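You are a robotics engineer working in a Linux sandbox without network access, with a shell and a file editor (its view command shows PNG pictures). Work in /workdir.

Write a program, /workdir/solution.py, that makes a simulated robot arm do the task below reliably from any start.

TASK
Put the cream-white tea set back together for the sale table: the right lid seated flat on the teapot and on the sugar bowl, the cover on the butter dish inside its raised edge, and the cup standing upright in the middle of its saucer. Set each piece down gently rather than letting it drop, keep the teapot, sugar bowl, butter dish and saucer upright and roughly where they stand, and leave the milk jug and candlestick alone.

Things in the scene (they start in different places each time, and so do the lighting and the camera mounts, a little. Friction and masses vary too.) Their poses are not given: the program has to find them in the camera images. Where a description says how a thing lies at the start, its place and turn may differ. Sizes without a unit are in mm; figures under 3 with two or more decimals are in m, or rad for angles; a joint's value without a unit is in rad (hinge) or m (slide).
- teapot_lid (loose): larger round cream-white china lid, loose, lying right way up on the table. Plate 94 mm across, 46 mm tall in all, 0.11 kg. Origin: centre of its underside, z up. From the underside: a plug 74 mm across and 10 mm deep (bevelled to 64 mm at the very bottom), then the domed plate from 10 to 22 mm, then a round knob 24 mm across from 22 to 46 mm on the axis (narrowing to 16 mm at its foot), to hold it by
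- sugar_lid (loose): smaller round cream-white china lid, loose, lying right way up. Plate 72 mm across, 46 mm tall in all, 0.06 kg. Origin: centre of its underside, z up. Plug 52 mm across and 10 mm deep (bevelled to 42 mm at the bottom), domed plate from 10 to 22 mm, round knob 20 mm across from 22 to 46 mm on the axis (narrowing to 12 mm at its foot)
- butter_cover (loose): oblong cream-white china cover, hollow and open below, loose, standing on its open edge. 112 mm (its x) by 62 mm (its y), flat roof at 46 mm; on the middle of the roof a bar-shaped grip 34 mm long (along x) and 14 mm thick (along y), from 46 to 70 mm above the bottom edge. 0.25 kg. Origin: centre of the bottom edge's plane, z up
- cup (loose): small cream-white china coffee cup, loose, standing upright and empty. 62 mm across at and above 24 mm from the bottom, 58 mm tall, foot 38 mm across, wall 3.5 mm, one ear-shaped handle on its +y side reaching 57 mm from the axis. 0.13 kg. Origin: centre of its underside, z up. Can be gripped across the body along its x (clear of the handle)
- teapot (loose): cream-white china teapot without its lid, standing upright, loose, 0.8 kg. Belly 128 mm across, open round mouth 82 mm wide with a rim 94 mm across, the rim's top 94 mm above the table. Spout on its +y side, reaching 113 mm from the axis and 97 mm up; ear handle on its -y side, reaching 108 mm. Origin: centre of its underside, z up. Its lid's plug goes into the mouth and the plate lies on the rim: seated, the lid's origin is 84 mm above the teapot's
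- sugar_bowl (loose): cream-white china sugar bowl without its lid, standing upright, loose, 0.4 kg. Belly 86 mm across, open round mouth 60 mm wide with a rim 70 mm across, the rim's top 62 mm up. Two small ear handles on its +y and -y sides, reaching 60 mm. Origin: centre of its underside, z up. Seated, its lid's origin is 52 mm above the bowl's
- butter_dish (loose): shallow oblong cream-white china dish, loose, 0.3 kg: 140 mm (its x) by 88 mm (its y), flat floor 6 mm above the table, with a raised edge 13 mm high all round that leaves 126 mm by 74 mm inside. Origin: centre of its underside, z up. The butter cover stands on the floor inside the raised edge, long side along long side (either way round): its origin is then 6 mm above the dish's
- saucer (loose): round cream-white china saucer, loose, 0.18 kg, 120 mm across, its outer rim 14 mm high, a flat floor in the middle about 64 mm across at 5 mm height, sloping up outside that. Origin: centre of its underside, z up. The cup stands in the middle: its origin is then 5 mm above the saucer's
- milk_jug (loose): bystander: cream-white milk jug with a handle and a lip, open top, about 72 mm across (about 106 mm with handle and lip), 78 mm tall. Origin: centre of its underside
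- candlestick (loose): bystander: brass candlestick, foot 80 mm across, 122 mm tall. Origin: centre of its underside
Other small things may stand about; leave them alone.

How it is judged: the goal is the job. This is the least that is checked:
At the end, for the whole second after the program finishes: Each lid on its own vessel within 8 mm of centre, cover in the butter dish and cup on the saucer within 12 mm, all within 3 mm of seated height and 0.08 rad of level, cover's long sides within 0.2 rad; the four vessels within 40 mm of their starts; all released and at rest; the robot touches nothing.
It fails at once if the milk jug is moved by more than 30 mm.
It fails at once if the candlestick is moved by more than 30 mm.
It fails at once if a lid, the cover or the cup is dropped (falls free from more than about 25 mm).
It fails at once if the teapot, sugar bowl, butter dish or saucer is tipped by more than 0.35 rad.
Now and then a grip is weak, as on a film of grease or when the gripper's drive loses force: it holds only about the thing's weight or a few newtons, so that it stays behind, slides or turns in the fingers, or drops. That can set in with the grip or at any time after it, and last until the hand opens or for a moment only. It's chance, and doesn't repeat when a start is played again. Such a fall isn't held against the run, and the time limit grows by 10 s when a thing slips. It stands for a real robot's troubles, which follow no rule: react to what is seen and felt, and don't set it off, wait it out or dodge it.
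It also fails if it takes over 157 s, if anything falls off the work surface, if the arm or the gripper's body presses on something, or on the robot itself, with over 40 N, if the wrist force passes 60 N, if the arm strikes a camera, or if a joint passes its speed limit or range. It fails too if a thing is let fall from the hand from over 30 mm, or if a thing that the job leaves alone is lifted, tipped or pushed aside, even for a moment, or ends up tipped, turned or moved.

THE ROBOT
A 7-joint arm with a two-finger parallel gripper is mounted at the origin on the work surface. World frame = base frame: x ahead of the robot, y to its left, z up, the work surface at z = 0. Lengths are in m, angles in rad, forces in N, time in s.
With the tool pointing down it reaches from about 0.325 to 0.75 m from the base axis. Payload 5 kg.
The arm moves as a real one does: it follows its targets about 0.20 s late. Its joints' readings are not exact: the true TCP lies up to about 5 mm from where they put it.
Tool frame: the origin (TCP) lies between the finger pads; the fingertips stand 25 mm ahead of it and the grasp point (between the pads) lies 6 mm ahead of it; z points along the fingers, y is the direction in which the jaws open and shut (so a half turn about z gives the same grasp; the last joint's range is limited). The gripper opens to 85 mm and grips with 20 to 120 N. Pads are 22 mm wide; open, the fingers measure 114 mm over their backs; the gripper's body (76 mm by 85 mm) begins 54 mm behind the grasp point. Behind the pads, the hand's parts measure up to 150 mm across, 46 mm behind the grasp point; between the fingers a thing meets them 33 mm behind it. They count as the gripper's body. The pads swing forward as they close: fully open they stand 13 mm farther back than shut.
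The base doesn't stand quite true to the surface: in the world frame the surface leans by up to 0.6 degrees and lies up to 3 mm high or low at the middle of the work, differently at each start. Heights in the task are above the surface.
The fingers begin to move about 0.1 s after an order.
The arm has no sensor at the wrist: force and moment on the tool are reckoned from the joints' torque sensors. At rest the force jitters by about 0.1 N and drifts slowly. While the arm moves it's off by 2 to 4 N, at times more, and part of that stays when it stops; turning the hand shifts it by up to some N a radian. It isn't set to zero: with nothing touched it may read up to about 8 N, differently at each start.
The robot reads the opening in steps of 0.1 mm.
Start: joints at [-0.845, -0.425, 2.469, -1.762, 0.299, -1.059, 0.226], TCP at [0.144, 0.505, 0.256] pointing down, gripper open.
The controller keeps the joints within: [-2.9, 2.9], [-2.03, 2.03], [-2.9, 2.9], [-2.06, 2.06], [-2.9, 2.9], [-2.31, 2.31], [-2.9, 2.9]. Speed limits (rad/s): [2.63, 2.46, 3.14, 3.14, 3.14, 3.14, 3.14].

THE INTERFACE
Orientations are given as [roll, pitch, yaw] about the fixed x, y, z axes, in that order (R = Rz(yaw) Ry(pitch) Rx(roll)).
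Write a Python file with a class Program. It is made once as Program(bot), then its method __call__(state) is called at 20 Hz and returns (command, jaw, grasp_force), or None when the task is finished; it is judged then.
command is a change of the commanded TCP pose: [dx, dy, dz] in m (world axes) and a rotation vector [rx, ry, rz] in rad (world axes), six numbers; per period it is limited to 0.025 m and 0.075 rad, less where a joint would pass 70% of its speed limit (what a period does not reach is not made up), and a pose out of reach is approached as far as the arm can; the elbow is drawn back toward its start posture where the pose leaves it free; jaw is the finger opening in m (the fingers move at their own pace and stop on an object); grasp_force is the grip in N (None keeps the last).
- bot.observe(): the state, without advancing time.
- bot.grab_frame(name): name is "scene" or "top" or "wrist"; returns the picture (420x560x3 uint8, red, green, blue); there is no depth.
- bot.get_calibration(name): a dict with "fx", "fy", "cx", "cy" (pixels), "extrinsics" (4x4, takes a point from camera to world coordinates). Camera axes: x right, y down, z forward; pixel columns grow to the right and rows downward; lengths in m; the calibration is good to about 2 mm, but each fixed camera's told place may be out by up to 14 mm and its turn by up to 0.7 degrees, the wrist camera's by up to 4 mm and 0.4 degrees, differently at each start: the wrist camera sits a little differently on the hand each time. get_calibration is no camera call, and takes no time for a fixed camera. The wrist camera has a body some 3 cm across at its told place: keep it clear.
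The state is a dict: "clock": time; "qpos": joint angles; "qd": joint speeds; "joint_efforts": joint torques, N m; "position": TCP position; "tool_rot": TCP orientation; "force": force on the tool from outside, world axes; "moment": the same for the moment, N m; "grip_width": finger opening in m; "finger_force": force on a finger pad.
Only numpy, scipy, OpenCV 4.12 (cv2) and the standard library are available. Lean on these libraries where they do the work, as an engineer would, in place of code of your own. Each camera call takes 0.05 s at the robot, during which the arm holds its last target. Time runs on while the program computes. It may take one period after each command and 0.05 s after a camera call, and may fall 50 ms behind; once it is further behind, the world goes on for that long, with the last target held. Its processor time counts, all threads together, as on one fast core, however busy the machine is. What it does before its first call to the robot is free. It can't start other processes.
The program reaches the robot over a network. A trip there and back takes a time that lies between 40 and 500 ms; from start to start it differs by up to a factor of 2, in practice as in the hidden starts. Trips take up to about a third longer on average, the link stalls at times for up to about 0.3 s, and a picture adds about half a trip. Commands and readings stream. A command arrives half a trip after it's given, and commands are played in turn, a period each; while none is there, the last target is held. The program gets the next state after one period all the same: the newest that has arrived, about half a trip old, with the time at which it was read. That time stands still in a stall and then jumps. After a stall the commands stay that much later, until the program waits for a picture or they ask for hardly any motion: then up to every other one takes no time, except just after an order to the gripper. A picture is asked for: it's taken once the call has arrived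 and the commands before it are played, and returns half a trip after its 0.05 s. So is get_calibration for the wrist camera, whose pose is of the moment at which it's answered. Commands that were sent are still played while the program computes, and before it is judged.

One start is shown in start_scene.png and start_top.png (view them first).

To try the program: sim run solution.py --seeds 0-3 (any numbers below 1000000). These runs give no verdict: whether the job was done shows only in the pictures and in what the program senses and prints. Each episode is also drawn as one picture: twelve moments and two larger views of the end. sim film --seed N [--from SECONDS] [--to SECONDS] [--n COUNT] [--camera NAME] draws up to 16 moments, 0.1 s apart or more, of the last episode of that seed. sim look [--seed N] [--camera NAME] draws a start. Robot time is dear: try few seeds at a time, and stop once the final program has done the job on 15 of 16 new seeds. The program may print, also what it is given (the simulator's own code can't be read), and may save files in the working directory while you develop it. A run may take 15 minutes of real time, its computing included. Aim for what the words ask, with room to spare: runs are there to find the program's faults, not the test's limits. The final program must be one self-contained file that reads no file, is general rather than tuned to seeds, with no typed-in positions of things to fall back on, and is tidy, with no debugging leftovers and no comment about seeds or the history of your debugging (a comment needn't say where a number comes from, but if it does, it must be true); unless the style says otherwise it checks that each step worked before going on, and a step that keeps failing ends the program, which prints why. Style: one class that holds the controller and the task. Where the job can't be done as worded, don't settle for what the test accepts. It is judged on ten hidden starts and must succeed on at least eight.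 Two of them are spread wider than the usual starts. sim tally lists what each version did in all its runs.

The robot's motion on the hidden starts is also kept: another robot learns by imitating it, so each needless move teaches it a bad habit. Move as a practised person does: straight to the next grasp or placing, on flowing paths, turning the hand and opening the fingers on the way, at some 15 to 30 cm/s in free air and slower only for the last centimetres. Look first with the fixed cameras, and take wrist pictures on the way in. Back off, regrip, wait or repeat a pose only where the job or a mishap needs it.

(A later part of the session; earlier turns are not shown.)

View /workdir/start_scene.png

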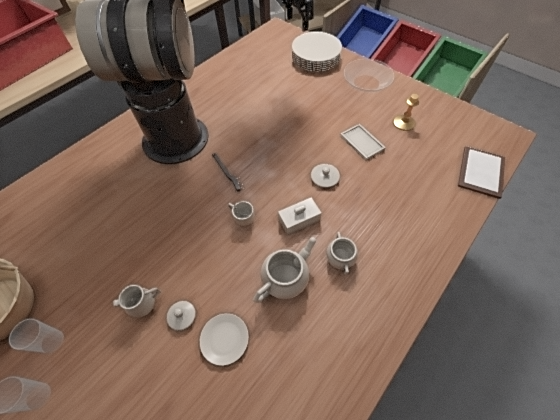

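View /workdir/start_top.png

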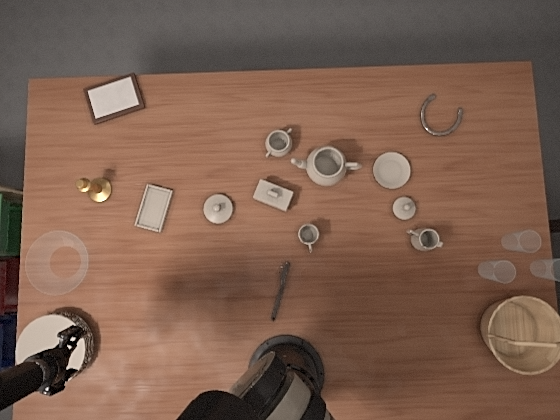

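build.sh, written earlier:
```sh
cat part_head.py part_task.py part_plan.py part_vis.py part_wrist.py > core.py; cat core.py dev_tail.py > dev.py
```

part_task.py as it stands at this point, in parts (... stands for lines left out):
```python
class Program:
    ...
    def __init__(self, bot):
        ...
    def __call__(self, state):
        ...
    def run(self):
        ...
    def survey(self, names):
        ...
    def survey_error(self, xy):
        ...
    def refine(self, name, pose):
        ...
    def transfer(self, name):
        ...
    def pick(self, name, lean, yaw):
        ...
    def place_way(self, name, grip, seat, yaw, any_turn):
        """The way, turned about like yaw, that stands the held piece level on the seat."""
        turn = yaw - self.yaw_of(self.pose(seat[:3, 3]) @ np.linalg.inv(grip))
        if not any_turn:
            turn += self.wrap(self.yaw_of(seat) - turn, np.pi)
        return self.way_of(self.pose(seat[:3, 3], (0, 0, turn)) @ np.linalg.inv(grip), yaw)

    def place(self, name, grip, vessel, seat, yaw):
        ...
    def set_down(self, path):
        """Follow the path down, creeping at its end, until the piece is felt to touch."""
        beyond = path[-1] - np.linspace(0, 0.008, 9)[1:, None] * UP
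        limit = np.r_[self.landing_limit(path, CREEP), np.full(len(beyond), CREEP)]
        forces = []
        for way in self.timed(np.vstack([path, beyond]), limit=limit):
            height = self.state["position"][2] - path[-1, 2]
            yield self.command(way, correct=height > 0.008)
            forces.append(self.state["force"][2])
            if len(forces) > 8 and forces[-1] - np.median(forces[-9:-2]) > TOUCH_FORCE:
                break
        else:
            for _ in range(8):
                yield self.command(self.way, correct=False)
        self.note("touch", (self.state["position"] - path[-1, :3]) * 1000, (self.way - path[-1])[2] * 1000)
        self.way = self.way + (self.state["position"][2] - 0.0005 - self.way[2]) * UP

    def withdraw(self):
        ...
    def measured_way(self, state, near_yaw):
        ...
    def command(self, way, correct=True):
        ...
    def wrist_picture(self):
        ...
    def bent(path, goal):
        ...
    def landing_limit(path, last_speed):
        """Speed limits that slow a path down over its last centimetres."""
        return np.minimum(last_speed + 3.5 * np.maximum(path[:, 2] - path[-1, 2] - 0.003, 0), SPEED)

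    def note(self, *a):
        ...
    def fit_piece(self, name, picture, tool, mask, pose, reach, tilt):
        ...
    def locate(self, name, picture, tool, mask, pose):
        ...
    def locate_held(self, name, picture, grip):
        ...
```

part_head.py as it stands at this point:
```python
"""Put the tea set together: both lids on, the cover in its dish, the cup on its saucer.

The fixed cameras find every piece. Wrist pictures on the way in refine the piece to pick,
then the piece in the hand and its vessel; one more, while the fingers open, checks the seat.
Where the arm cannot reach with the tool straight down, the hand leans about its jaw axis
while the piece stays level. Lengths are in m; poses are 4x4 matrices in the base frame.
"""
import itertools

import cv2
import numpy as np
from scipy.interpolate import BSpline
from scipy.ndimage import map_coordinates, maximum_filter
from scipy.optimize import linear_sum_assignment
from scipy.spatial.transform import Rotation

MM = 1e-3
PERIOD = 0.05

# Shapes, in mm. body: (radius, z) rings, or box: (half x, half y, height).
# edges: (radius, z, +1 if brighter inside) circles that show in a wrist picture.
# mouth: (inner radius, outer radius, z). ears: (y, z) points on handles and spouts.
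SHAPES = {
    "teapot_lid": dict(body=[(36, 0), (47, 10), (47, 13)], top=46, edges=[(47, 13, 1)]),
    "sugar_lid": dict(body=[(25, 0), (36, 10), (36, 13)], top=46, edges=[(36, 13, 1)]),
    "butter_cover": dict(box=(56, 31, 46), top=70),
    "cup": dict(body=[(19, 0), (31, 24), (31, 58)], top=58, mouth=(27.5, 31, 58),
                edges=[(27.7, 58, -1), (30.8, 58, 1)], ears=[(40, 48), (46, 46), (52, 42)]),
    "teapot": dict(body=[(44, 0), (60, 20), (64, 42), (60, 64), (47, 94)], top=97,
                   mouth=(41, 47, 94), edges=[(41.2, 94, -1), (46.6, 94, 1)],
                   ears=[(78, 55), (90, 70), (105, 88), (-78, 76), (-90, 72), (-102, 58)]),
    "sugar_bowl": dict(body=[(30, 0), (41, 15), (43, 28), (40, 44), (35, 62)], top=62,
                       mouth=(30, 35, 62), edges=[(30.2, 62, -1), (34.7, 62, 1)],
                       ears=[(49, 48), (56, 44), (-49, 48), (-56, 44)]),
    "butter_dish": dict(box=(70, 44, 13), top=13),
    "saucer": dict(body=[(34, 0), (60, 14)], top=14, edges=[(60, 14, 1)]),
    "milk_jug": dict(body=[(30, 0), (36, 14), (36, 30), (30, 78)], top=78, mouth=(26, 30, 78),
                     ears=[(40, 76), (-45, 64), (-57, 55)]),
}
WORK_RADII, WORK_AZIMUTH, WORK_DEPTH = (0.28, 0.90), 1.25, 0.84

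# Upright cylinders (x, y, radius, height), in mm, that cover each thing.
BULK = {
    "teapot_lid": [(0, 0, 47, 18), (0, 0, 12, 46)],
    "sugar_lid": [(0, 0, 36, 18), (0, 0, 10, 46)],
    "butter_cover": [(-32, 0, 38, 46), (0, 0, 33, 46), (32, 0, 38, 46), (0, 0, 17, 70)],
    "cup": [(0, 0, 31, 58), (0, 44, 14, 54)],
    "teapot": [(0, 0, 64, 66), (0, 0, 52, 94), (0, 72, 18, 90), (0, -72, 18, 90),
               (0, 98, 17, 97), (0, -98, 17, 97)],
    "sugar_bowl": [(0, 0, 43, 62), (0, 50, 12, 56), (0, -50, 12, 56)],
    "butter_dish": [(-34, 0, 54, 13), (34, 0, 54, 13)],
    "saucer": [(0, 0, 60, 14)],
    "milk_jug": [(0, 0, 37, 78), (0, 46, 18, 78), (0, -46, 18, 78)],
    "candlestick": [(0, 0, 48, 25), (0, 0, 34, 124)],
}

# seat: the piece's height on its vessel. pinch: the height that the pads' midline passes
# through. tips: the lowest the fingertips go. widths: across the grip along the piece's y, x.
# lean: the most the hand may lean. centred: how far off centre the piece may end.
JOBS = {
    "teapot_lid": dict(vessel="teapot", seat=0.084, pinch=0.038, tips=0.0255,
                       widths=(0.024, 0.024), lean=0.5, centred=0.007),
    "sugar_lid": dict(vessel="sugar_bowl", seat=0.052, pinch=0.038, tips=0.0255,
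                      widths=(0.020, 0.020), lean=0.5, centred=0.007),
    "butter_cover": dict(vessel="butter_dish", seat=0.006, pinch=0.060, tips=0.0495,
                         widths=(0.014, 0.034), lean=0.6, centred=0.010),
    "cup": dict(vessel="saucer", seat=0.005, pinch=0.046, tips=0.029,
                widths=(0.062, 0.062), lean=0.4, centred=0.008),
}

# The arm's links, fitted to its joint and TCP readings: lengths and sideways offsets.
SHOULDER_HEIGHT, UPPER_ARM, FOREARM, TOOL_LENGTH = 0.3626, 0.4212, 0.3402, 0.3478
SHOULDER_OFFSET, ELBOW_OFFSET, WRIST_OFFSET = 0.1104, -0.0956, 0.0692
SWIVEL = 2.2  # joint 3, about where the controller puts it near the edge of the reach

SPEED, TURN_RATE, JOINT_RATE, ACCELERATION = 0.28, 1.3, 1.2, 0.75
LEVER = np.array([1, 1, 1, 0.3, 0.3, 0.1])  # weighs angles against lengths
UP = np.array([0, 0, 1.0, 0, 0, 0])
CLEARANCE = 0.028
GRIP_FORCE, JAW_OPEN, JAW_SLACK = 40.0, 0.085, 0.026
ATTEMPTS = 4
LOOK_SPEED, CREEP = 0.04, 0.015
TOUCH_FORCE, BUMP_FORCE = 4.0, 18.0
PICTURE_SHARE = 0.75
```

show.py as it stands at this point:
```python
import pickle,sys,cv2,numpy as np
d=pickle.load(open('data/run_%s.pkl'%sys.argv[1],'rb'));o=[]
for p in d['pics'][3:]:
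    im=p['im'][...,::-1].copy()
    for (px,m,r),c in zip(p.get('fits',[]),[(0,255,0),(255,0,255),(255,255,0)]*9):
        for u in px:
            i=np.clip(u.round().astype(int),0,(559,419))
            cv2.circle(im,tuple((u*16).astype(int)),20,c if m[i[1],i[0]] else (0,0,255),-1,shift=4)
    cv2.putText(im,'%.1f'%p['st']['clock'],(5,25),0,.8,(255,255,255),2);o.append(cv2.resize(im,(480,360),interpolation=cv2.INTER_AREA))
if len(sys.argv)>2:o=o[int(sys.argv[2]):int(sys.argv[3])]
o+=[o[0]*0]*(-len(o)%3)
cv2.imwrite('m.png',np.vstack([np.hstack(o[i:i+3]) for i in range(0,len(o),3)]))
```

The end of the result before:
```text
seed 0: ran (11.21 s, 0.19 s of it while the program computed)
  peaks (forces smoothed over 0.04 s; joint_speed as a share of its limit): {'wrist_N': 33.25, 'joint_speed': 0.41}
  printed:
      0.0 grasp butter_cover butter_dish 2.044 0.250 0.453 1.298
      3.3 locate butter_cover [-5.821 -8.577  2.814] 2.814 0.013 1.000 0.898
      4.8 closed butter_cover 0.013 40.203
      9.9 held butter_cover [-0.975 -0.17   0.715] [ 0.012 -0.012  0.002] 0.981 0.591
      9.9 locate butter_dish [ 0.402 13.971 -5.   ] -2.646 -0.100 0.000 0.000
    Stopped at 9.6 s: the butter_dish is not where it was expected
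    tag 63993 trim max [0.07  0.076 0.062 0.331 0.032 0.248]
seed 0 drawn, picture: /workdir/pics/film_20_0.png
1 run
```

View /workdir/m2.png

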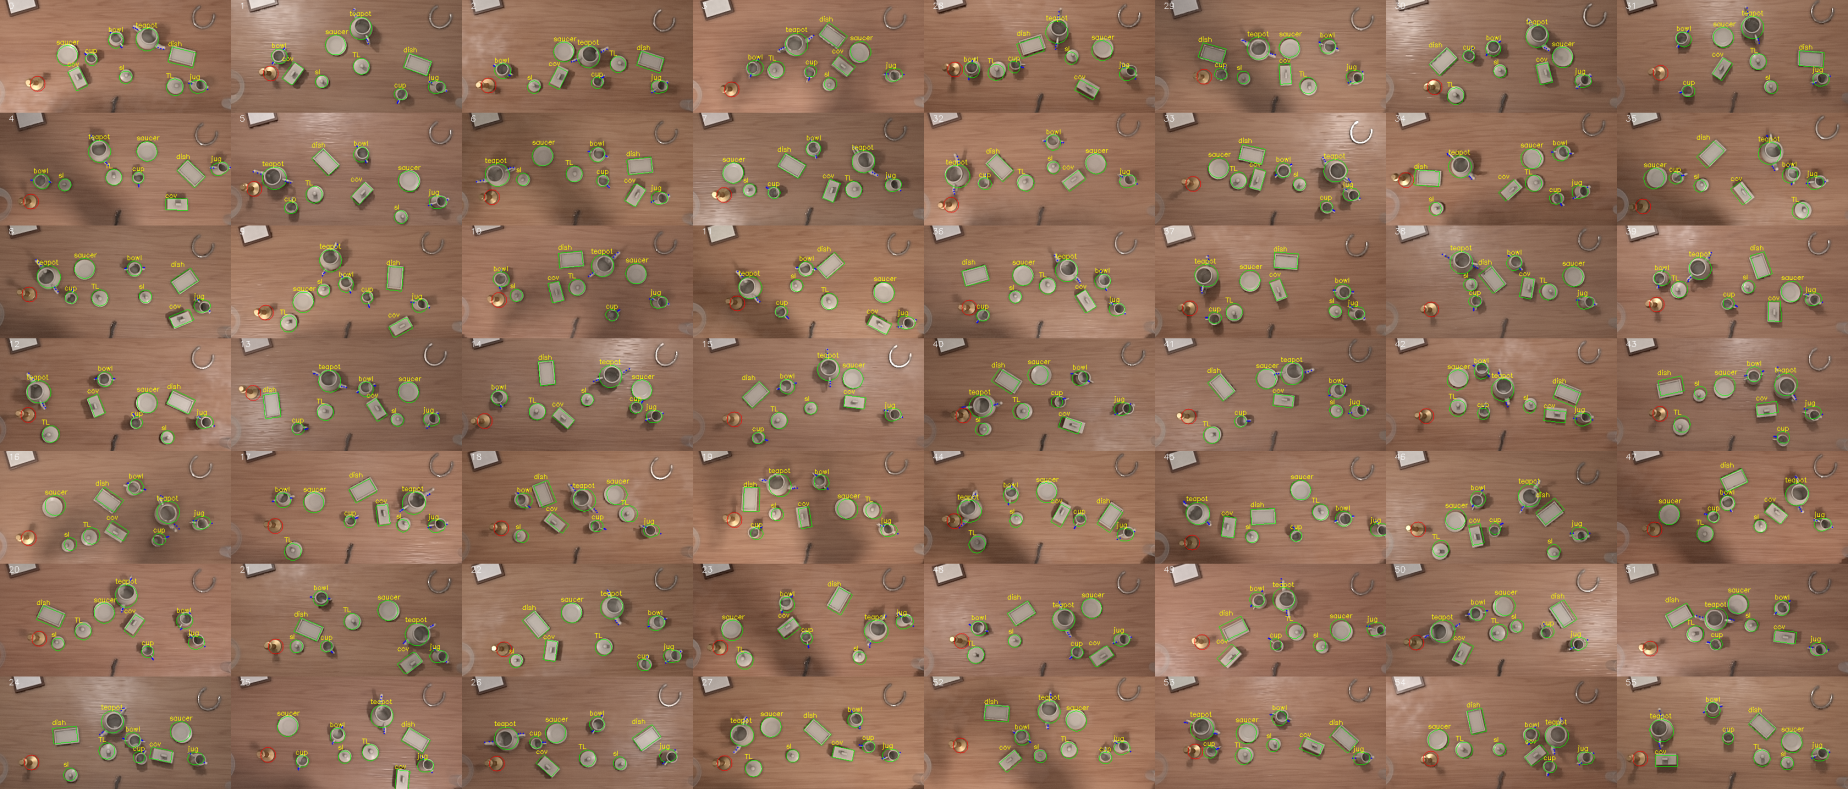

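```bash
cd /workdir; cat > lg.py <<'E'
import pickle,sys,numpy as np
from scipy.spatial.transform import Rotation as R
np.set_printoptions(precision=2,suppress=True,linewidth=220)
d=pickle.load(open('data/run_%s.pkl'%sys.argv[1],'rb'));a,b=float(sys.argv[2]),float(sys.argv[3]);k=int(sys.argv[4]) if len(sys.argv)>4 else 1
for s,w,t,j in d['log'][::k]:
    if a<=s['clock']<=b:
        e=s['tool_rot'].copy();e[0]=(e[0])%(2*np.pi)-np.pi
        print('%.2f'%s['clock'],(w[:3]*1e3).round(1),w[3:],(s['position']*1e3).round(1),e,'q',s['qpos'],'F',s['force'].round(1),'w %.1f %.0f'%(s['grip_width']*1e3,s['finger_force']),'tr',(t[:3]*1e3).round(1))
E
python3 lg.py 63993 2.8 11 2
```

View /workdir/pics/film_20_0.png

```text
2.84 [438.7 224.8 140.5] [-0.    0.24  0.48] [390.8 270.6 168.7] [-0.    0.21  0.57] q [-1.65 -0.67  2.53 -1.75  0.5  -1.09  0.09] F [ 3.4  2.4 -7.5] w 40.0 0 tr [0. 0. 0.]
2.94 [442.4 221.2 136.3] [-0.    0.24  0.47] [408.4 253.3 160.8] [-0.    0.22  0.53] q [-1.72 -0.7   2.55 -1.72  0.51 -1.1   0.07] F [ 5.6  3.5 -6.3] w 40.0 0 tr [0. 0. 0.]
3.04 [443.1 220.5 135.3] [-0.    0.24  0.47] [423.6 237.7 152.2] [-0.    0.23  0.5 ] q [-1.78 -0.73  2.56 -1.69  0.51 -1.1   0.06] F [ 5.5  3.9 -7.2] w 40.0 0 tr [0. 0. 0.]
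3.15 [443.2 220.5 135.2] [-0.    0.24  0.47] [434.9 224.8 143.4] [-0.01  0.24  0.48] q [-1.83 -0.76  2.58 -1.67  0.52 -1.1   0.05] F [ 4.7  1.2 -8.4] w 40.0 0 tr [0. 0. 0.]
3.44 [443.9 219.8 134.2] [-0.    0.24  0.47] [441.9 221.  136.1] [0.   0.24 0.47] q [-1.87 -0.78  2.6  -1.65  0.52 -1.1   0.04] F [ 3.2  1.6 -7.1] w 40.0 0 tr [0. 0. 0.]
3.53 [446.1 216.5 129.9] [-0.    0.25  0.47] [442.3 222.4 136.7] [0.   0.24 0.47] q [-1.87 -0.78  2.6  -1.65  0.51 -1.1   0.04] F [ 2.9  2.6 -6.9] w 40.0 0 tr [0. 0. 0.]
3.64 [448.  209.4 120.5] [-0.    0.25  0.46] [442.6 222.8 136.5] [0.   0.24 0.48] q [-1.87 -0.77  2.6  -1.65  0.51 -1.1   0.04] F [ 2.9  2.1 -7.4] w 40.0 0 tr [0. 0. 0.]
3.74 [447.7 203.4 108. ] [-0.    0.25  0.47] [443.4 222.1 135.2] [0.   0.24 0.47] q [-1.88 -0.78  2.61 -1.65  0.51 -1.1   0.04] F [ 2.6  3.  -7.4] w 40.0 0 tr [0. 0. 0.]
3.84 [447.8 202.1  97.1] [-0.    0.25  0.47] [445.5 219.1 131.4] [0.   0.24 0.47] q [-1.89 -0.78  2.61 -1.65  0.51 -1.09  0.04] F [ 3.1  2.4 -6.5] w 40.0 0 tr [0. 0. 0.]
3.94 [447.9 201.9  89.3] [-0.    0.25  0.47] [448.1 213.1 123.4] [0.   0.24 0.47] q [-1.9  -0.79  2.63 -1.65  0.51 -1.07  0.03] F [ 3.3  3.4 -6.7] w 40.0 0 tr [0. 0. 0.]
4.04 [448.  201.9  83.8] [-0.    0.25  0.47] [448.3 206.  112.2] [-0.    0.25  0.46] q [-1.92 -0.81  2.64 -1.66  0.51 -1.05  0.02] F [ 3.9  3.5 -6.7] w 40.0 0 tr [0. 0. 0.]
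4.13 [448.  201.9  80.5] [-0.    0.25  0.47] [448.1 202.5 102.1] [-0.    0.25  0.46] q [-1.93 -0.83  2.65 -1.67  0.52 -1.03  0.02] F [ 5.1  1.7 -6.9] w 40.0 0 tr [0. 0. 0.]
4.24 [448.  201.9  79.2] [-0.    0.25  0.47] [447.9 201.5  92.3] [-0.    0.25  0.46] q [-1.94 -0.84  2.66 -1.67  0.52 -1.01  0.01] F [ 5.4  2.1 -6.7] w 40.0 0 tr [0. 0. 0.]
4.34 [448.  201.9  78.9] [0.   0.25 0.47] [447.7 201.7  86.2] [-0.    0.25  0.47] q [-1.94 -0.85  2.67 -1.67  0.52 -1.    0.01] F [ 4.2  2.2 -8.6] w 40.0 0 tr [0. 0. 0.]
4.44 [448.  201.9  78.9] [0.   0.25 0.47] [447.7 202.2  82.6] [-0.    0.25  0.47] q [-1.95 -0.86  2.68 -1.67  0.52 -0.99  0.01] F [ 4.4  2.  -8.5] w 40.0 0 tr [0. 0. 0.]
4.54 [448.  201.9  78.9] [0.   0.25 0.47] [447.9 202.5  80.9] [0.   0.25 0.47] q [-1.95 -0.86  2.68 -1.67  0.53 -0.99  0.01] F [ 4.4  1.8 -7.3] w 40.0 0 tr [0. 0. 0.]
4.63 [448.  201.9  78.9] [0.   0.25 0.47] [448.  202.7  80.2] [0.   0.25 0.47] q [-1.95 -0.86  2.69 -1.67  0.53 -0.98  0.01] F [ 4.   1.8 -7.3] w 35.3 0 tr [0. 0. 0.]
4.74 [448.  201.9  78.9] [0.   0.25 0.47] [448.  202.9  79.8] [0.   0.25 0.47] q [-1.95 -0.86  2.69 -1.67  0.53 -0.98  0.01] F [ 4.5  1.5 -5.5] w 19.2 1 tr [0. 0. 0.]
4.84 [448.  201.9  79.4] [0.   0.25 0.47] [448.  202.8  79.7] [0.   0.25 0.47] q [-1.95 -0.86  2.69 -1.67  0.52 -0.98  0.01] F [ 1.7  9.1 29.4] w 13.1 42 tr [0. 0. 0.]
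4.94 [448.  201.9  82.6] [0.   0.25 0.47] [448.  202.8  79.8] [0.   0.25 0.47] q [-1.95 -0.86  2.69 -1.67  0.52 -0.98  0.01] F [ 5.   8.4 21.5] w 13.1 41 tr [0. 0. 0.]
5.04 [448.  201.9  91.5] [0.   0.25 0.48] [448.  202.8  79.7] [0.   0.25 0.47] q [-1.95 -0.86  2.69 -1.67  0.52 -0.98  0.01] F [ 4.7  7.7 19.3] w 13.1 40 tr [0. 0. 0.]
5.14 [448.6 201.5 104.6] [0.   0.25 0.53] [448.  202.7  79.9] [0.   0.25 0.47] q [-1.95 -0.86  2.69 -1.67  0.52 -0.98  0.01] F [  3.6   1.7 -10.1] w 13.1 39 tr [0. 0. 0.]
5.24 [450.4 200.4 117.9] [0.   0.25 0.62] [447.8 201.8  81.8] [-0.    0.25  0.47] q [-1.95 -0.85  2.69 -1.67  0.52 -0.99  0.01] F [  4.    2.1 -10.9] w 13.1 39 tr [0. 0. 0.]
5.33 [453.8 198.4 129.3] [0.   0.25 0.73] [447.7 200.3  87.6] [-0.    0.25  0.48] q [-1.95 -0.84  2.69 -1.67  0.51 -1.    0.01] F [  3.7   2.8 -12.7] w 13.1 39 tr [0. 0. 0.]
5.44 [458.4 195.5 138.6] [0.   0.25 0.85] [449.  199.9  99.9] [-0.    0.25  0.52] q [-1.94 -0.82  2.68 -1.67  0.48 -1.02 -0.01] F [  4.3   0.5 -10.6] w 13.1 39 tr [0. 0. 0.]
5.53 [464.2 191.9 146.5] [0.   0.25 0.97] [450.8 200.6 112.4] [0.   0.25 0.59] q [-1.93 -0.79  2.68 -1.67  0.45 -1.04 -0.04] F [  4.3   1.9 -11.1] w 13.1 39 tr [0. 0. 0.]
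5.64 [470.9 187.8 153.4] [0.   0.25 1.09] [454.  200.  126.1] [0.   0.24 0.7 ] q [-1.92 -0.76  2.69 -1.67  0.4  -1.05 -0.1 ] F [  3.    3.3 -10.8] w 13.1 39 tr [0. 0. 0.]
5.74 [478.2 183.  159.7] [0.   0.25 1.21] [457.9 198.  136.3] [0.   0.24 0.81] q [-1.91 -0.73  2.7  -1.68  0.35 -1.06 -0.17] F [ 3.8  3.4 -9.4] w 13.1 39 tr [0. 0. 0.]
5.83 [485.9 177.6 165.5] [0.   0.25 1.33] [462.  195.4 143.4] [0.   0.24 0.91] q [-1.91 -0.72  2.71 -1.68  0.31 -1.06 -0.23] F [  2.4   4.4 -10.9] w 13.1 39 tr [0. 0. 0.]
5.94 [493.6 171.6 171. ] [0.   0.25 1.45] [468.9 190.4 152. ] [0.   0.24 1.04] q [-1.91 -0.69  2.72 -1.69  0.26 -1.07 -0.33] F [  3.2   3.1 -11.1] w 13.1 39 tr [0. 0. 0.]
6.04 [501.4 165.  176.2] [0.   0.25 1.57] [475.4 185.5 158.6] [0.   0.24 1.16] q [-1.91 -0.67  2.73 -1.7   0.21 -1.06 -0.41] F [  1.5   4.4 -10.3] w 13.1 39 tr [0. 0. 0.]
6.14 [509.1 157.7 181.2] [0.   0.25 1.69] [482.6 180.9 164.6] [-0.    0.24  1.28] q [-1.91 -0.65  2.74 -1.71  0.17 -1.05 -0.5 ] F [  1.8   4.5 -10.3] w 13.1 39 tr [0. 0. 0.]
6.23 [516.6 149.8 186. ] [0.   0.25 1.8 ] [489.5 175.8 169.7] [-0.    0.24  1.39] q [-1.91 -0.63  2.75 -1.73  0.13 -1.04 -0.58] F [  1.2   3.3 -10.8] w 13.1 39 tr [0. 0. 0.]
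6.33 [523.8 141.2 190.7] [0.   0.25 1.92] [497.3 169.5 175.1] [-0.    0.25  1.51] q [-1.91 -0.61  2.76 -1.75  0.08 -1.02 -0.67] F [  1.2   5.3 -10.2] w 13.1 39 tr [0. 0. 0.]
6.44 [530.6 131.8 195.2] [0.   0.25 2.04] [505.7 161.8 180.6] [-0.    0.25  1.64] q [-1.92 -0.58  2.77 -1.77  0.04 -1.   -0.78] F [  0.3   4.7 -10.3] w 13.1 39 tr [0. 0. 0.]
6.53 [537.  121.8 199.7] [0.   0.25 2.15] [512.7 154.9 185.1] [-0.    0.25  1.75] q [-1.93 -0.56  2.78 -1.79  0.01 -0.98 -0.87] F [ -0.2   3.7 -10.6] w 13.1 39 tr [0. 0. 0.]
6.64 [542.8 111.3 204. ] [0.   0.25 2.26] [520.6 145.9 190.3] [-0.    0.25  1.87] q [-1.94 -0.53  2.78 -1.82 -0.03 -0.95 -0.97] F [-0.8  5.1 -9.9] w 13.1 39 tr [0. 0. 0.]
6.73 [548.  100.4 208.1] [0.   0.25 2.37] [527.  137.8 194.6] [-0.    0.25  1.98] q [-1.95 -0.51  2.79 -1.84 -0.07 -0.93 -1.07] F [ -0.5   4.3 -10.9] w 13.1 39 tr [0. 0. 0.]
6.84 [552.6  89.2 212. ] [0.   0.25 2.47] [534.1 127.4 199.5] [-0.    0.25  2.1 ] q [-1.97 -0.48  2.8  -1.87 -0.1  -0.9  -1.18] F [ -1.5   4.3 -11.6] w 13.1 39 tr [0. 0. 0.]
6.93 [556.7  77.9 215.8] [0.   0.25 2.57] [539.7 118.1 203.6] [-0.    0.25  2.21] q [-1.99 -0.45  2.81 -1.9  -0.13 -0.87 -1.27] F [-1.3  4.3 -9.6] w 13.1 39 tr [0. 0. 0.]
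7.04 [560.3  66.4 219.4] [0.   0.25 2.66] [545.6 106.6 208.2] [-0.    0.25  2.32] q [-2.01 -0.42  2.82 -1.92 -0.16 -0.84 -1.39] F [ -1.9   2.8 -10.3] w 13.1 39 tr [0. 0. 0.]
7.14 [563.5  54.9 222.8] [0.   0.25 2.75] [550.5  95.6 212.4] [-0.    0.25  2.43] q [-2.04 -0.39  2.83 -1.94 -0.17 -0.82 -1.5 ] F [-2.2  4.4 -9.4] w 13.1 39 tr [0. 0. 0.]
7.23 [566.4  43.4 226. ] [0.   0.25 2.83] [554.5  85.3 216. ] [-0.    0.25  2.52] q [-2.07 -0.37  2.84 -1.96 -0.19 -0.79 -1.6 ] F [ -0.9   4.  -11. ] w 13.1 39 tr [0. 0. 0.]
7.34 [568.8  31.9 229.2] [0.   0.25 2.91] [558.7  72.9 220. ] [-0.    0.25  2.62] q [-2.1  -0.35  2.84 -1.97 -0.19 -0.77 -1.73] F [ -2.2   1.6 -10.5] w 13.1 39 tr [0. 0. 0.]
7.44 [571.   20.4 232.2] [0.   0.25 2.99] [562.4  61.3 223.7] [-0.    0.25  2.71] q [-2.13 -0.33  2.85 -1.98 -0.19 -0.75 -1.84] F [ -1.5   1.2 -11.1] w 13.1 39 tr [0. 0. 0.]
7.53 [573.    8.8 235.1] [0.   0.25 3.06] [565.2  50.7 226.8] [-0.    0.25  2.79] q [-2.16 -0.32  2.85 -1.98 -0.19 -0.74 -1.95] F [-0.7  3.  -9.8] w 13.1 39 tr [0. 0. 0.]
7.64 [574.7  -2.9 238. ] [0.   0.25 3.13] [567.6  37.8 230. ] [-0.    0.25  2.88] q [-2.2  -0.3   2.86 -1.98 -0.17 -0.72 -2.09] F [ -1.3   2.6 -10.7] w 13.1 39 tr [0. 0. 0.]
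7.74 [576.2 -14.8 240.8] [0.   0.25 3.2 ] [569.6  25.9 232.7] [-0.    0.25  2.96] q [-2.24 -0.3   2.86 -1.98 -0.15 -0.71 -2.21] F [ -1.8   2.7 -10.7] w 13.1 39 tr [0. 0. 0.]
7.83 [577.6 -27.1 243.6] [0.   0.25 3.26] [571.5  15.4 235.5] [-0.    0.25  3.02] q [-2.27 -0.29  2.86 -1.97 -0.13 -0.71 -2.33] F [-1.9  1.5 -9.4] w 13.1 39 tr [0. 0. 0.]
7.93 [578.7 -39.9 246.5] [0.   0.25 3.33] [573.3   3.7 238.4] [-0.    0.25  3.1 ] q [-2.31 -0.29  2.87 -1.96 -0.1  -0.71 -2.45] F [ -1.4   1.5 -11. ] w 13.1 39 tr [0. 0. 0.]
8.04 [579.8 -53.3 249.4] [0.   0.25 3.4 ] [575.6  -8.8 241.7] [-0.    0.25 -3.11] q [-2.35 -0.29  2.87 -1.94 -0.06 -0.71 -2.59] F [-0.9  1.9 -9.8] w 13.1 39 tr [0. 0. 0.]
8.13 [580.6 -67.5 252.3] [0.   0.25 3.46] [577.  -20.  244.6] [-0.    0.25 -3.05] q [-2.39 -0.29  2.87 -1.92 -0.03 -0.71 -2.71] F [-2.1  0.7 -9.9] w 13.1 39 tr [0. 0. 0.]
8.24 [581.3 -82.6 255.4] [0.   0.25 3.53] [576.8 -33.8 246.6] [ 0.01  0.25 -2.99] q [-2.44 -0.29  2.88 -1.91 -0.02 -0.72 -2.82] F [-1.7 -1.7 -9.1] w 13.1 39 tr [0. 0. 0.]
8.33 [581.8 -98.9 258.6] [0.   0.25 3.6 ] [570.6 -42.5 246.9] [ 0.02  0.25 -2.94] q [-2.45 -0.27  2.89 -1.93 -0.03 -0.72 -2.86] F [-1.6 -2.2 -8.5] w 13.1 39 tr [0.2 0.  0. ]
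8.44 [ 582.2 -116.6  261.8] [0.   0.25 3.67] [561.7 -46.1 250.8] [ 0.04  0.26 -2.88] q [-2.44 -0.23  2.9  -1.97 -0.06 -0.7  -2.89] F [ -1.6  -1.1 -10.1] w 13.1 39 tr [ 2.1 -0.1 -0.2]
8.54 [ 582.3 -135.8  265.1] [0.   0.25 3.74] [553.5 -46.5 257.2] [ 0.07  0.27 -2.82] q [-2.41 -0.18  2.9  -2.02 -0.1  -0.69 -2.89] F [ -1.4  -0.3 -11.1] w 13.1 39 tr [ 5.6 -0.5 -1.2]
8.63 [ 582.2 -156.7  268.1] [0.   0.25 3.81] [549.9 -45.2 266. ] [ 0.09  0.28 -2.77] q [-2.39 -0.14  2.9  -2.04 -0.14 -0.7  -2.9 ] F [ -2.3  -2.1 -11.4] w 13.1 39 tr [10.3 -1.6 -3.5]
8.74 [ 581.8 -179.   270.7] [0.   0.25 3.89] [548.  -43.1 276.5] [ 0.11  0.28 -2.72] q [-2.37 -0.1   2.9  -2.06 -0.18 -0.72 -2.9 ] F [ -1.3  -1.2 -10.7] w 13.1 39 tr [15.5 -3.3 -7.6]
8.84 [ 581.1 -202.   272.6] [0.   0.25 3.96] [547.1 -41.3 284.4] [ 0.14  0.28 -2.68] q [-2.35 -0.08  2.9  -2.06 -0.21 -0.75 -2.9 ] F [ -1.6  -1.1 -10.5] w 13.1 39 tr [ 21.1  -5.6 -13.3]
8.94 [ 580.3 -225.4  273.4] [0.   0.25 4.03] [546.3 -40.1 291. ] [ 0.16  0.27 -2.65] q [-2.33 -0.06  2.9  -2.06 -0.24 -0.77 -2.9 ] F [ -2.4  -2.  -10.2] w 13.1 39 tr [ 27.   -8.5 -20.1]
9.04 [ 579.1 -249.1  272.8] [0.   0.25 4.1 ] [545.7 -39.7 295.6] [ 0.18  0.27 -2.62] q [-2.31 -0.05  2.9  -2.06 -0.26 -0.8  -2.9 ] F [ -2.5  -2.8 -10.7] w 13.1 39 tr [ 33.  -11.9 -27.8]
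9.12 [ 577.8 -271.9  270.5] [0.   0.25 4.16] [545.1 -40.4 297.9] [ 0.19  0.26 -2.6 ] q [-2.31 -0.04  2.9  -2.06 -0.27 -0.81 -2.9 ] F [ -2.3  -2.4 -10.3] w 13.1 39 tr [ 39.4 -17.4 -35.7]
9.24 [ 576.6 -290.5  266.9] [0.   0.25 4.21] [544.6 -42.7 298.7] [ 0.2   0.25 -2.59] q [-2.3  -0.04  2.9  -2.06 -0.28 -0.82 -2.9 ] F [-2.1 -1.7 -9.3] w 13.1 39 tr [ 46.  -25.4 -43.4]
9.34 [ 575.7 -302.8  263.4] [0.   0.25 4.24] [544.5 -45.1 297.3] [ 0.21  0.24 -2.59] q [-2.3  -0.05  2.9  -2.06 -0.29 -0.83 -2.9 ] F [-0.8 -1.1 -8.6] w 13.1 39 tr [ 52.8 -36.1 -50.4]
9.44 [ 575.2 -308.7  261.4] [0.   0.25 4.26] [544.5 -48.1 293.7] [ 0.22  0.23 -2.59] q [-2.31 -0.06  2.9  -2.06 -0.29 -0.82 -2.9 ] F [-2.6 -1.5 -9. ] w 13.1 39 tr [ 59.7 -49.7 -56.2]
9.53 [ 575.1 -310.1  260.9] [0.   0.25 4.26] [545.3 -50.3 288.8] [ 0.22  0.22 -2.59] q [-2.31 -0.08  2.9  -2.06 -0.29 -0.82 -2.9 ] F [-0.8 -2.2 -9.3] w 13.1 39 tr [ 66.6 -66.6 -60.9]
9.63 [ 575.1 -310.1  260.9] [0.   0.25 4.26] [545.8 -52.3 282.1] [ 0.22  0.21 -2.6 ] q [-2.32 -0.1   2.9  -2.06 -0.29 -0.81 -2.9 ] F [-1.9 -2.2 -9. ] w 13.1 39 tr [ 69.9 -76.3 -62.4]
```

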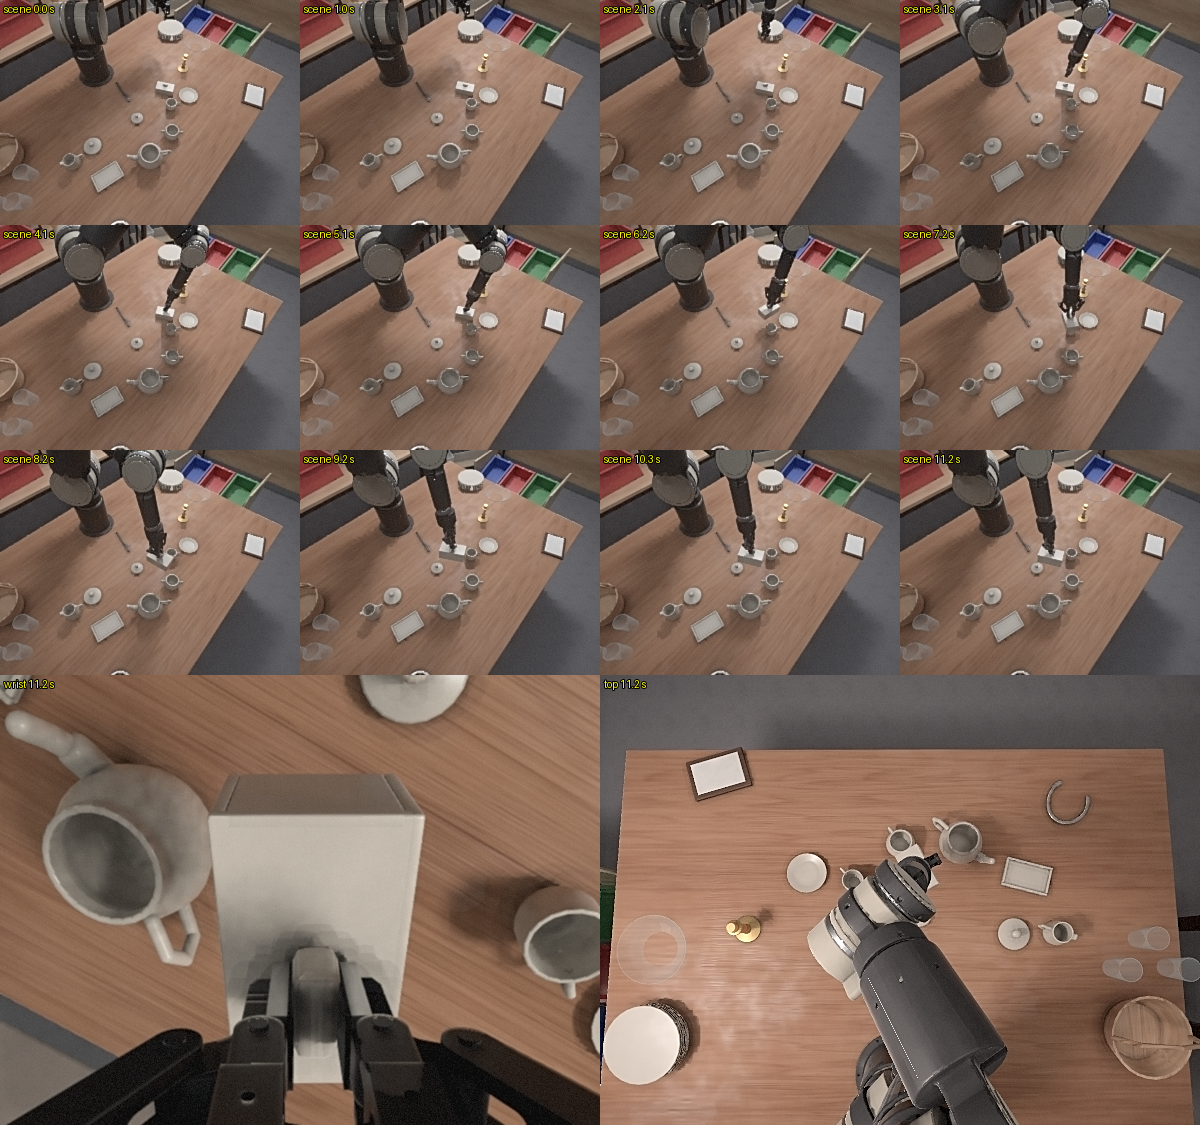

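```bash
cd /workdir; python3 - <<'E'
s=open('part_task.py').read()
s=s.replace("turn = yaw - self.yaw_of(self.pose(seat[:3, 3]) @ np.linalg.inv(grip))","turn = yaw - self.way_of(np.linalg.inv(grip), 0.0)[5]")
open('part_task.py','w').write(s)
E
sed -i 's/JAW_SLACK = 40.0/JAW_SLACK = 24.0/' part_head.py; sh build.sh; sim run dev.py --seeds 0; python3 show.py 63993
```

View /workdir/m.png

```text
seed 0: stopped at 33.49 s: the force at the wrist passed 60 N (33.49 s, 0.26 s of it while the program computed)
  peaks (forces smoothed over 0.04 s; joint_speed as a share of its limit): {'wrist_N': 60.24, 'joint_speed': 0.33}
  printed:
      0.0 grasp butter_cover butter_dish 2.044 0.250 0.453 1.298
      3.4 locate butter_cover [-5.817 -8.575  2.796] 2.796 0.012 1.000 0.898
      4.9 closed butter_cover 0.013 27.226
      8.4 held butter_cover [-0.66  -0.553  0.339] [ 0.013 -0.009 -0.   ] 1.000 0.602
      8.4 locate butter_dish [ 9.302 12.184 -2.6  ] -0.260 0.006 0.600 0.227
      9.6 touch [0.461 0.478 5.581] -0.418
     10.1 seat butter_cover [-6.229 -1.035 -3.403] 0.006 0.790
     10.1 grasp teapot_lid teapot 0.240 0.050 1.104 1.104
     11.9 locate teapot_lid [-4.629 -7.716 -1.547] -1.373 0.000 1.000 0.896
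     13.3 closed teapot_lid 0.023 22.654
     15.7 held teapot_lid [ 1.728 -0.47  -0.803] [ 0.025  0.008 -0.001] 0.870 0.719
     15.7 locate teapot [-2.446 -2.932 -2.318] -2.411 0.000 0.690 0.604
     17.2 touch [ 0.052 -0.091  2.891] -2.438
     17.6 seat teapot_lid [ 0.26  -1.663  1.921] 0.057 0.681
     17.6 grasp sugar_lid sugar_bowl 0.720 0.150 0.504 0.504
     19.7 locate sugar_lid [-0.544 -2.873  2.937] 2.595 -0.000 0.957 0.969
     21.2 closed sugar_lid 0.019 24.222
     23.2 held sugar_lid [-0.306 -0.672  2.681] [-0.018 -0.038  0.003] 0.906 0.667
     23.2 locate sugar_bowl [-8.271 -0.584  0.727] 0.870 0.000 0.783 0.625
     25.0 touch [ 0.202  0.15  -0.671] -7.655
     25.9 seat sugar_lid [-1.849 -2.815 -4.125] 0.053 0.824
     25.9 grasp cup saucer 0.079 -0.000 0.504 0.504
     27.8 locate cup [ 5.376 -8.434  1.211] 2.599 -0.000 0.906 1.000
     29.6 closed cup 0.063 21.933
     31.4 held cup [ 1.337 -0.957  1.742] [ 0.018 -0.     0.   ] 0.763 0.396
     31.4 locate saucer [-3.779 -6.499  0.274] 2.158 -0.000 1.000 0.635
     33.1 touch [ 0.13   0.562 -0.184] -7.290
seed 0 drawn, picture: /workdir/pics/film_21_0.png
1 run
```

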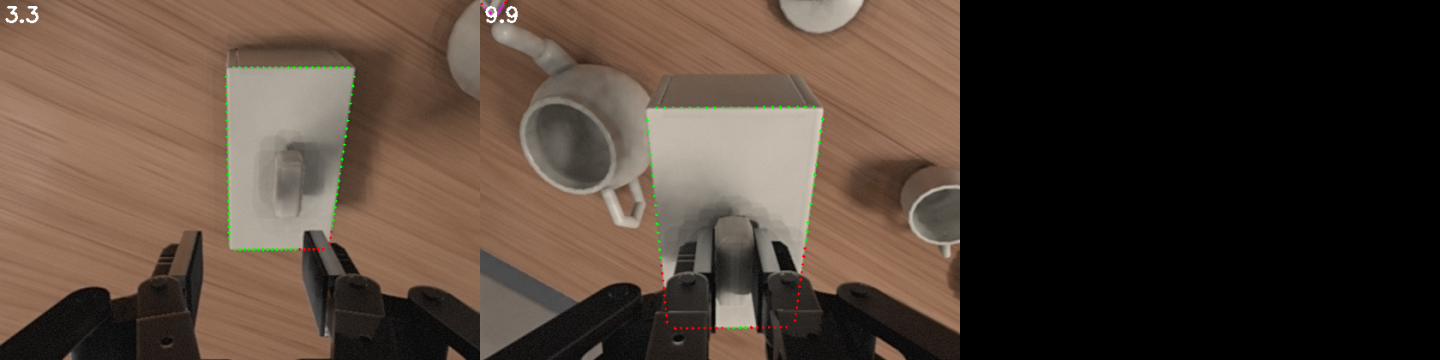

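```bash
cd /workdir; cat > dev_tail.py <<'E'


import pickle
Base = Program
class Program(Base):
    def __init__(self, bot):
        super().__init__(bot)
        self.f=None
        g=bot.grab_frame;outer=self
        class B:
            def observe(s): return bot.observe()
            def get_calibration(s,n):
                c=bot.get_calibration(n);outer.put('cal',(n,c));return c
            def grab_frame(s,n):
                before=outer.state;im=g(n);outer.put('pic',dict(cam=n,im=im,before=before,st=bot.observe(),way=outer.way,mount=outer.mount));return im
        self.bot=B()
        np.set_printoptions(precision=3,suppress=True,linewidth=200)
    def put(self,k,v):
        if self.f is None:
            tag='%05d'%(abs(self.bot.get_tag())*1e7%1e5) if 0 else '%05d'%(abs(self.state['force'][0]+self.state['force'][1]*.37)*1e6%1e5)
            print('tag',tag);self.f=open('data/run_%s.pkl'%tag,'wb')
        pickle.dump((k,v),self.f);self.f.flush()
    def note(self,*a):
        print('%5.1f'%self.state['clock'],*[('%.3f'%x if isinstance(x,float) else x) for x in a])
    def fit_outline(self,image,camera,mask,edges,*a,**k):
        r=super().fit_outline(image,camera,mask,edges,*a,**k)
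        px=self.outline_in(camera,r[0],edges)[0]
        self.put('fit',(px,self.look_up(mask,px),r,camera,a))
        return r
    def __call__(self,state):
        try: r=super().__call__(state)
        except Exception:
            import traceback;print(traceback.format_exc());r=None
        self.put('log',(state,self.way,self.trim.copy(),self.jaw))
        if r is None: print('trim',self.trim)
        return r
E
cat > rd.py <<'E'
import pickle
def load(tag):
    d=dict(log=[],pics=[],cal={});f=open('data/run_%s.pkl'%tag,'rb')
    while True:
        try:k,v=pickle.load(f)
        except Exception:return d
        if k=='log':d['log'].append(v)
        elif k=='pic':v['k']=len(d['log']);d['pics'].append(v)
        elif k=='fit':d['pics'][-1].setdefault('fits',[]).append(v)
        else:d['cal'][v[0]]=v[1]
E
sed -i "s/pickle.load(open('data\/run_%s.pkl'%sys.argv\[1\],'rb'))/__import__('rd').load(sys.argv[1])/" show.py lg.py
python3 - <<'E'
s=open('show.py').read()
s=s.replace("for (px,m,r),c in","for (px,m,*r),c in").replace("for u in px:","for u,v in zip(px,m):").replace("m[i[1],i[0]]","v")
open('show.py','w').write(s)
s=open('part_task.py').read()
s=s.replace("np.linspace(0, 0.008, 9)","np.linspace(0, 0.005, 9)").replace("last_speed + 3.5 * np.maximum(path[:, 2] - path[-1, 2] - 0.003, 0)","last_speed + 4 * np.maximum(path[:, 2] - path[-1, 2] - 0.001, 0)")
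open('part_task.py','w').write(s)
E
sed -i 's/CREEP = 0.04, 0.015/CREEP = 0.04, 0.005/' part_head.py; rm data/run_*; sh build.sh; sim run dev.py --seeds 0; T=$(ls -t data | head -1 | cut -c5-9); python3 show.py $T; echo $T
```

View /workdir/m.png

```text
seed 0: ran (36.58 s, 0.22 s of it while the program computed)
  peaks (forces smoothed over 0.04 s; joint_speed as a share of its limit): {'wrist_N': 31.98, 'joint_speed': 0.36}
  printed:
    tag 25741
      0.0 grasp butter_cover butter_dish 2.044 0.250 0.453 1.298
      3.4 locate butter_cover [-5.842 -8.608  2.761] 2.761 0.012 1.000 0.898
      4.8 closed butter_cover 0.013 27.115
      8.3 held butter_cover [-0.642 -0.43   0.309] [ 0.01  -0.009 -0.   ] 1.000 0.602
      8.3 locate butter_dish [ 7.892  6.867 -3.1  ] -0.790 0.010 1.000 0.364
     10.0 touch [0.24  0.395 0.206] -1.940
     10.5 seat butter_cover [-2.01   7.187  6.848] 0.065 0.814
     10.5 grasp teapot_lid teapot 0.240 0.050 1.108 1.108
     12.3 locate teapot_lid [-2.856 -3.249 -0.665] -0.939 0.000 1.000 0.906
     13.7 closed teapot_lid 0.023 24.762
     16.1 held teapot_lid [ 1.534 -0.409 -0.58 ] [ 0.02   0.01  -0.001] 0.913 0.719
     16.1 locate teapot [-2.38  -0.003 -0.171] -0.406 -0.000 0.695 0.615
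     17.8 touch [0.241 0.039 1.112] -1.377
     18.3 seat teapot_lid [-0.41  -1.157 -0.814] 0.047 0.643
     18.3 grasp sugar_lid sugar_bowl 0.720 0.150 0.508 0.508
     20.3 locate sugar_lid [-0.463 -1.6    1.838] 2.109 -0.000 0.978 0.969
     21.7 closed sugar_lid 0.019 21.462
     23.6 held sugar_lid [-0.291 -0.586  2.027] [-0.027 -0.031  0.004] 0.875 0.667
     23.6 locate sugar_bowl [-6.694 -0.148  0.642] 1.350 -0.000 0.770 0.635
     25.6 touch [ 0.226  0.238 -0.358] -3.114
     26.5 seat sugar_lid [-1.839 -2.317 -3.502] 0.037 0.838
     26.5 grasp cup saucer 0.077 -0.000 0.508 0.508
     28.7 locate cup [ 4.807 -8.985 -1.69 ] -0.087 0.000 0.896 1.000
     30.1 closed cup 0.063 19.614
     32.0 held cup [ 1.425 -0.955 -0.801] [ 0.018 -0.009  0.   ] 0.750 0.375
     32.0 locate saucer [-2.878 -4.487  1.09 ] 2.247 -0.000 1.000 0.635
     33.8 touch [ 0.091  0.389 -0.287] -2.064
     34.2 seat cup [-0.805  4.5    3.693] 0.076 0.562
    The tea set is together.
    trim [0. 0. 0. 0. 0. 0.]
seed 0 drawn, picture: /workdir/pics/film_22_0.png
1 run
25741
```

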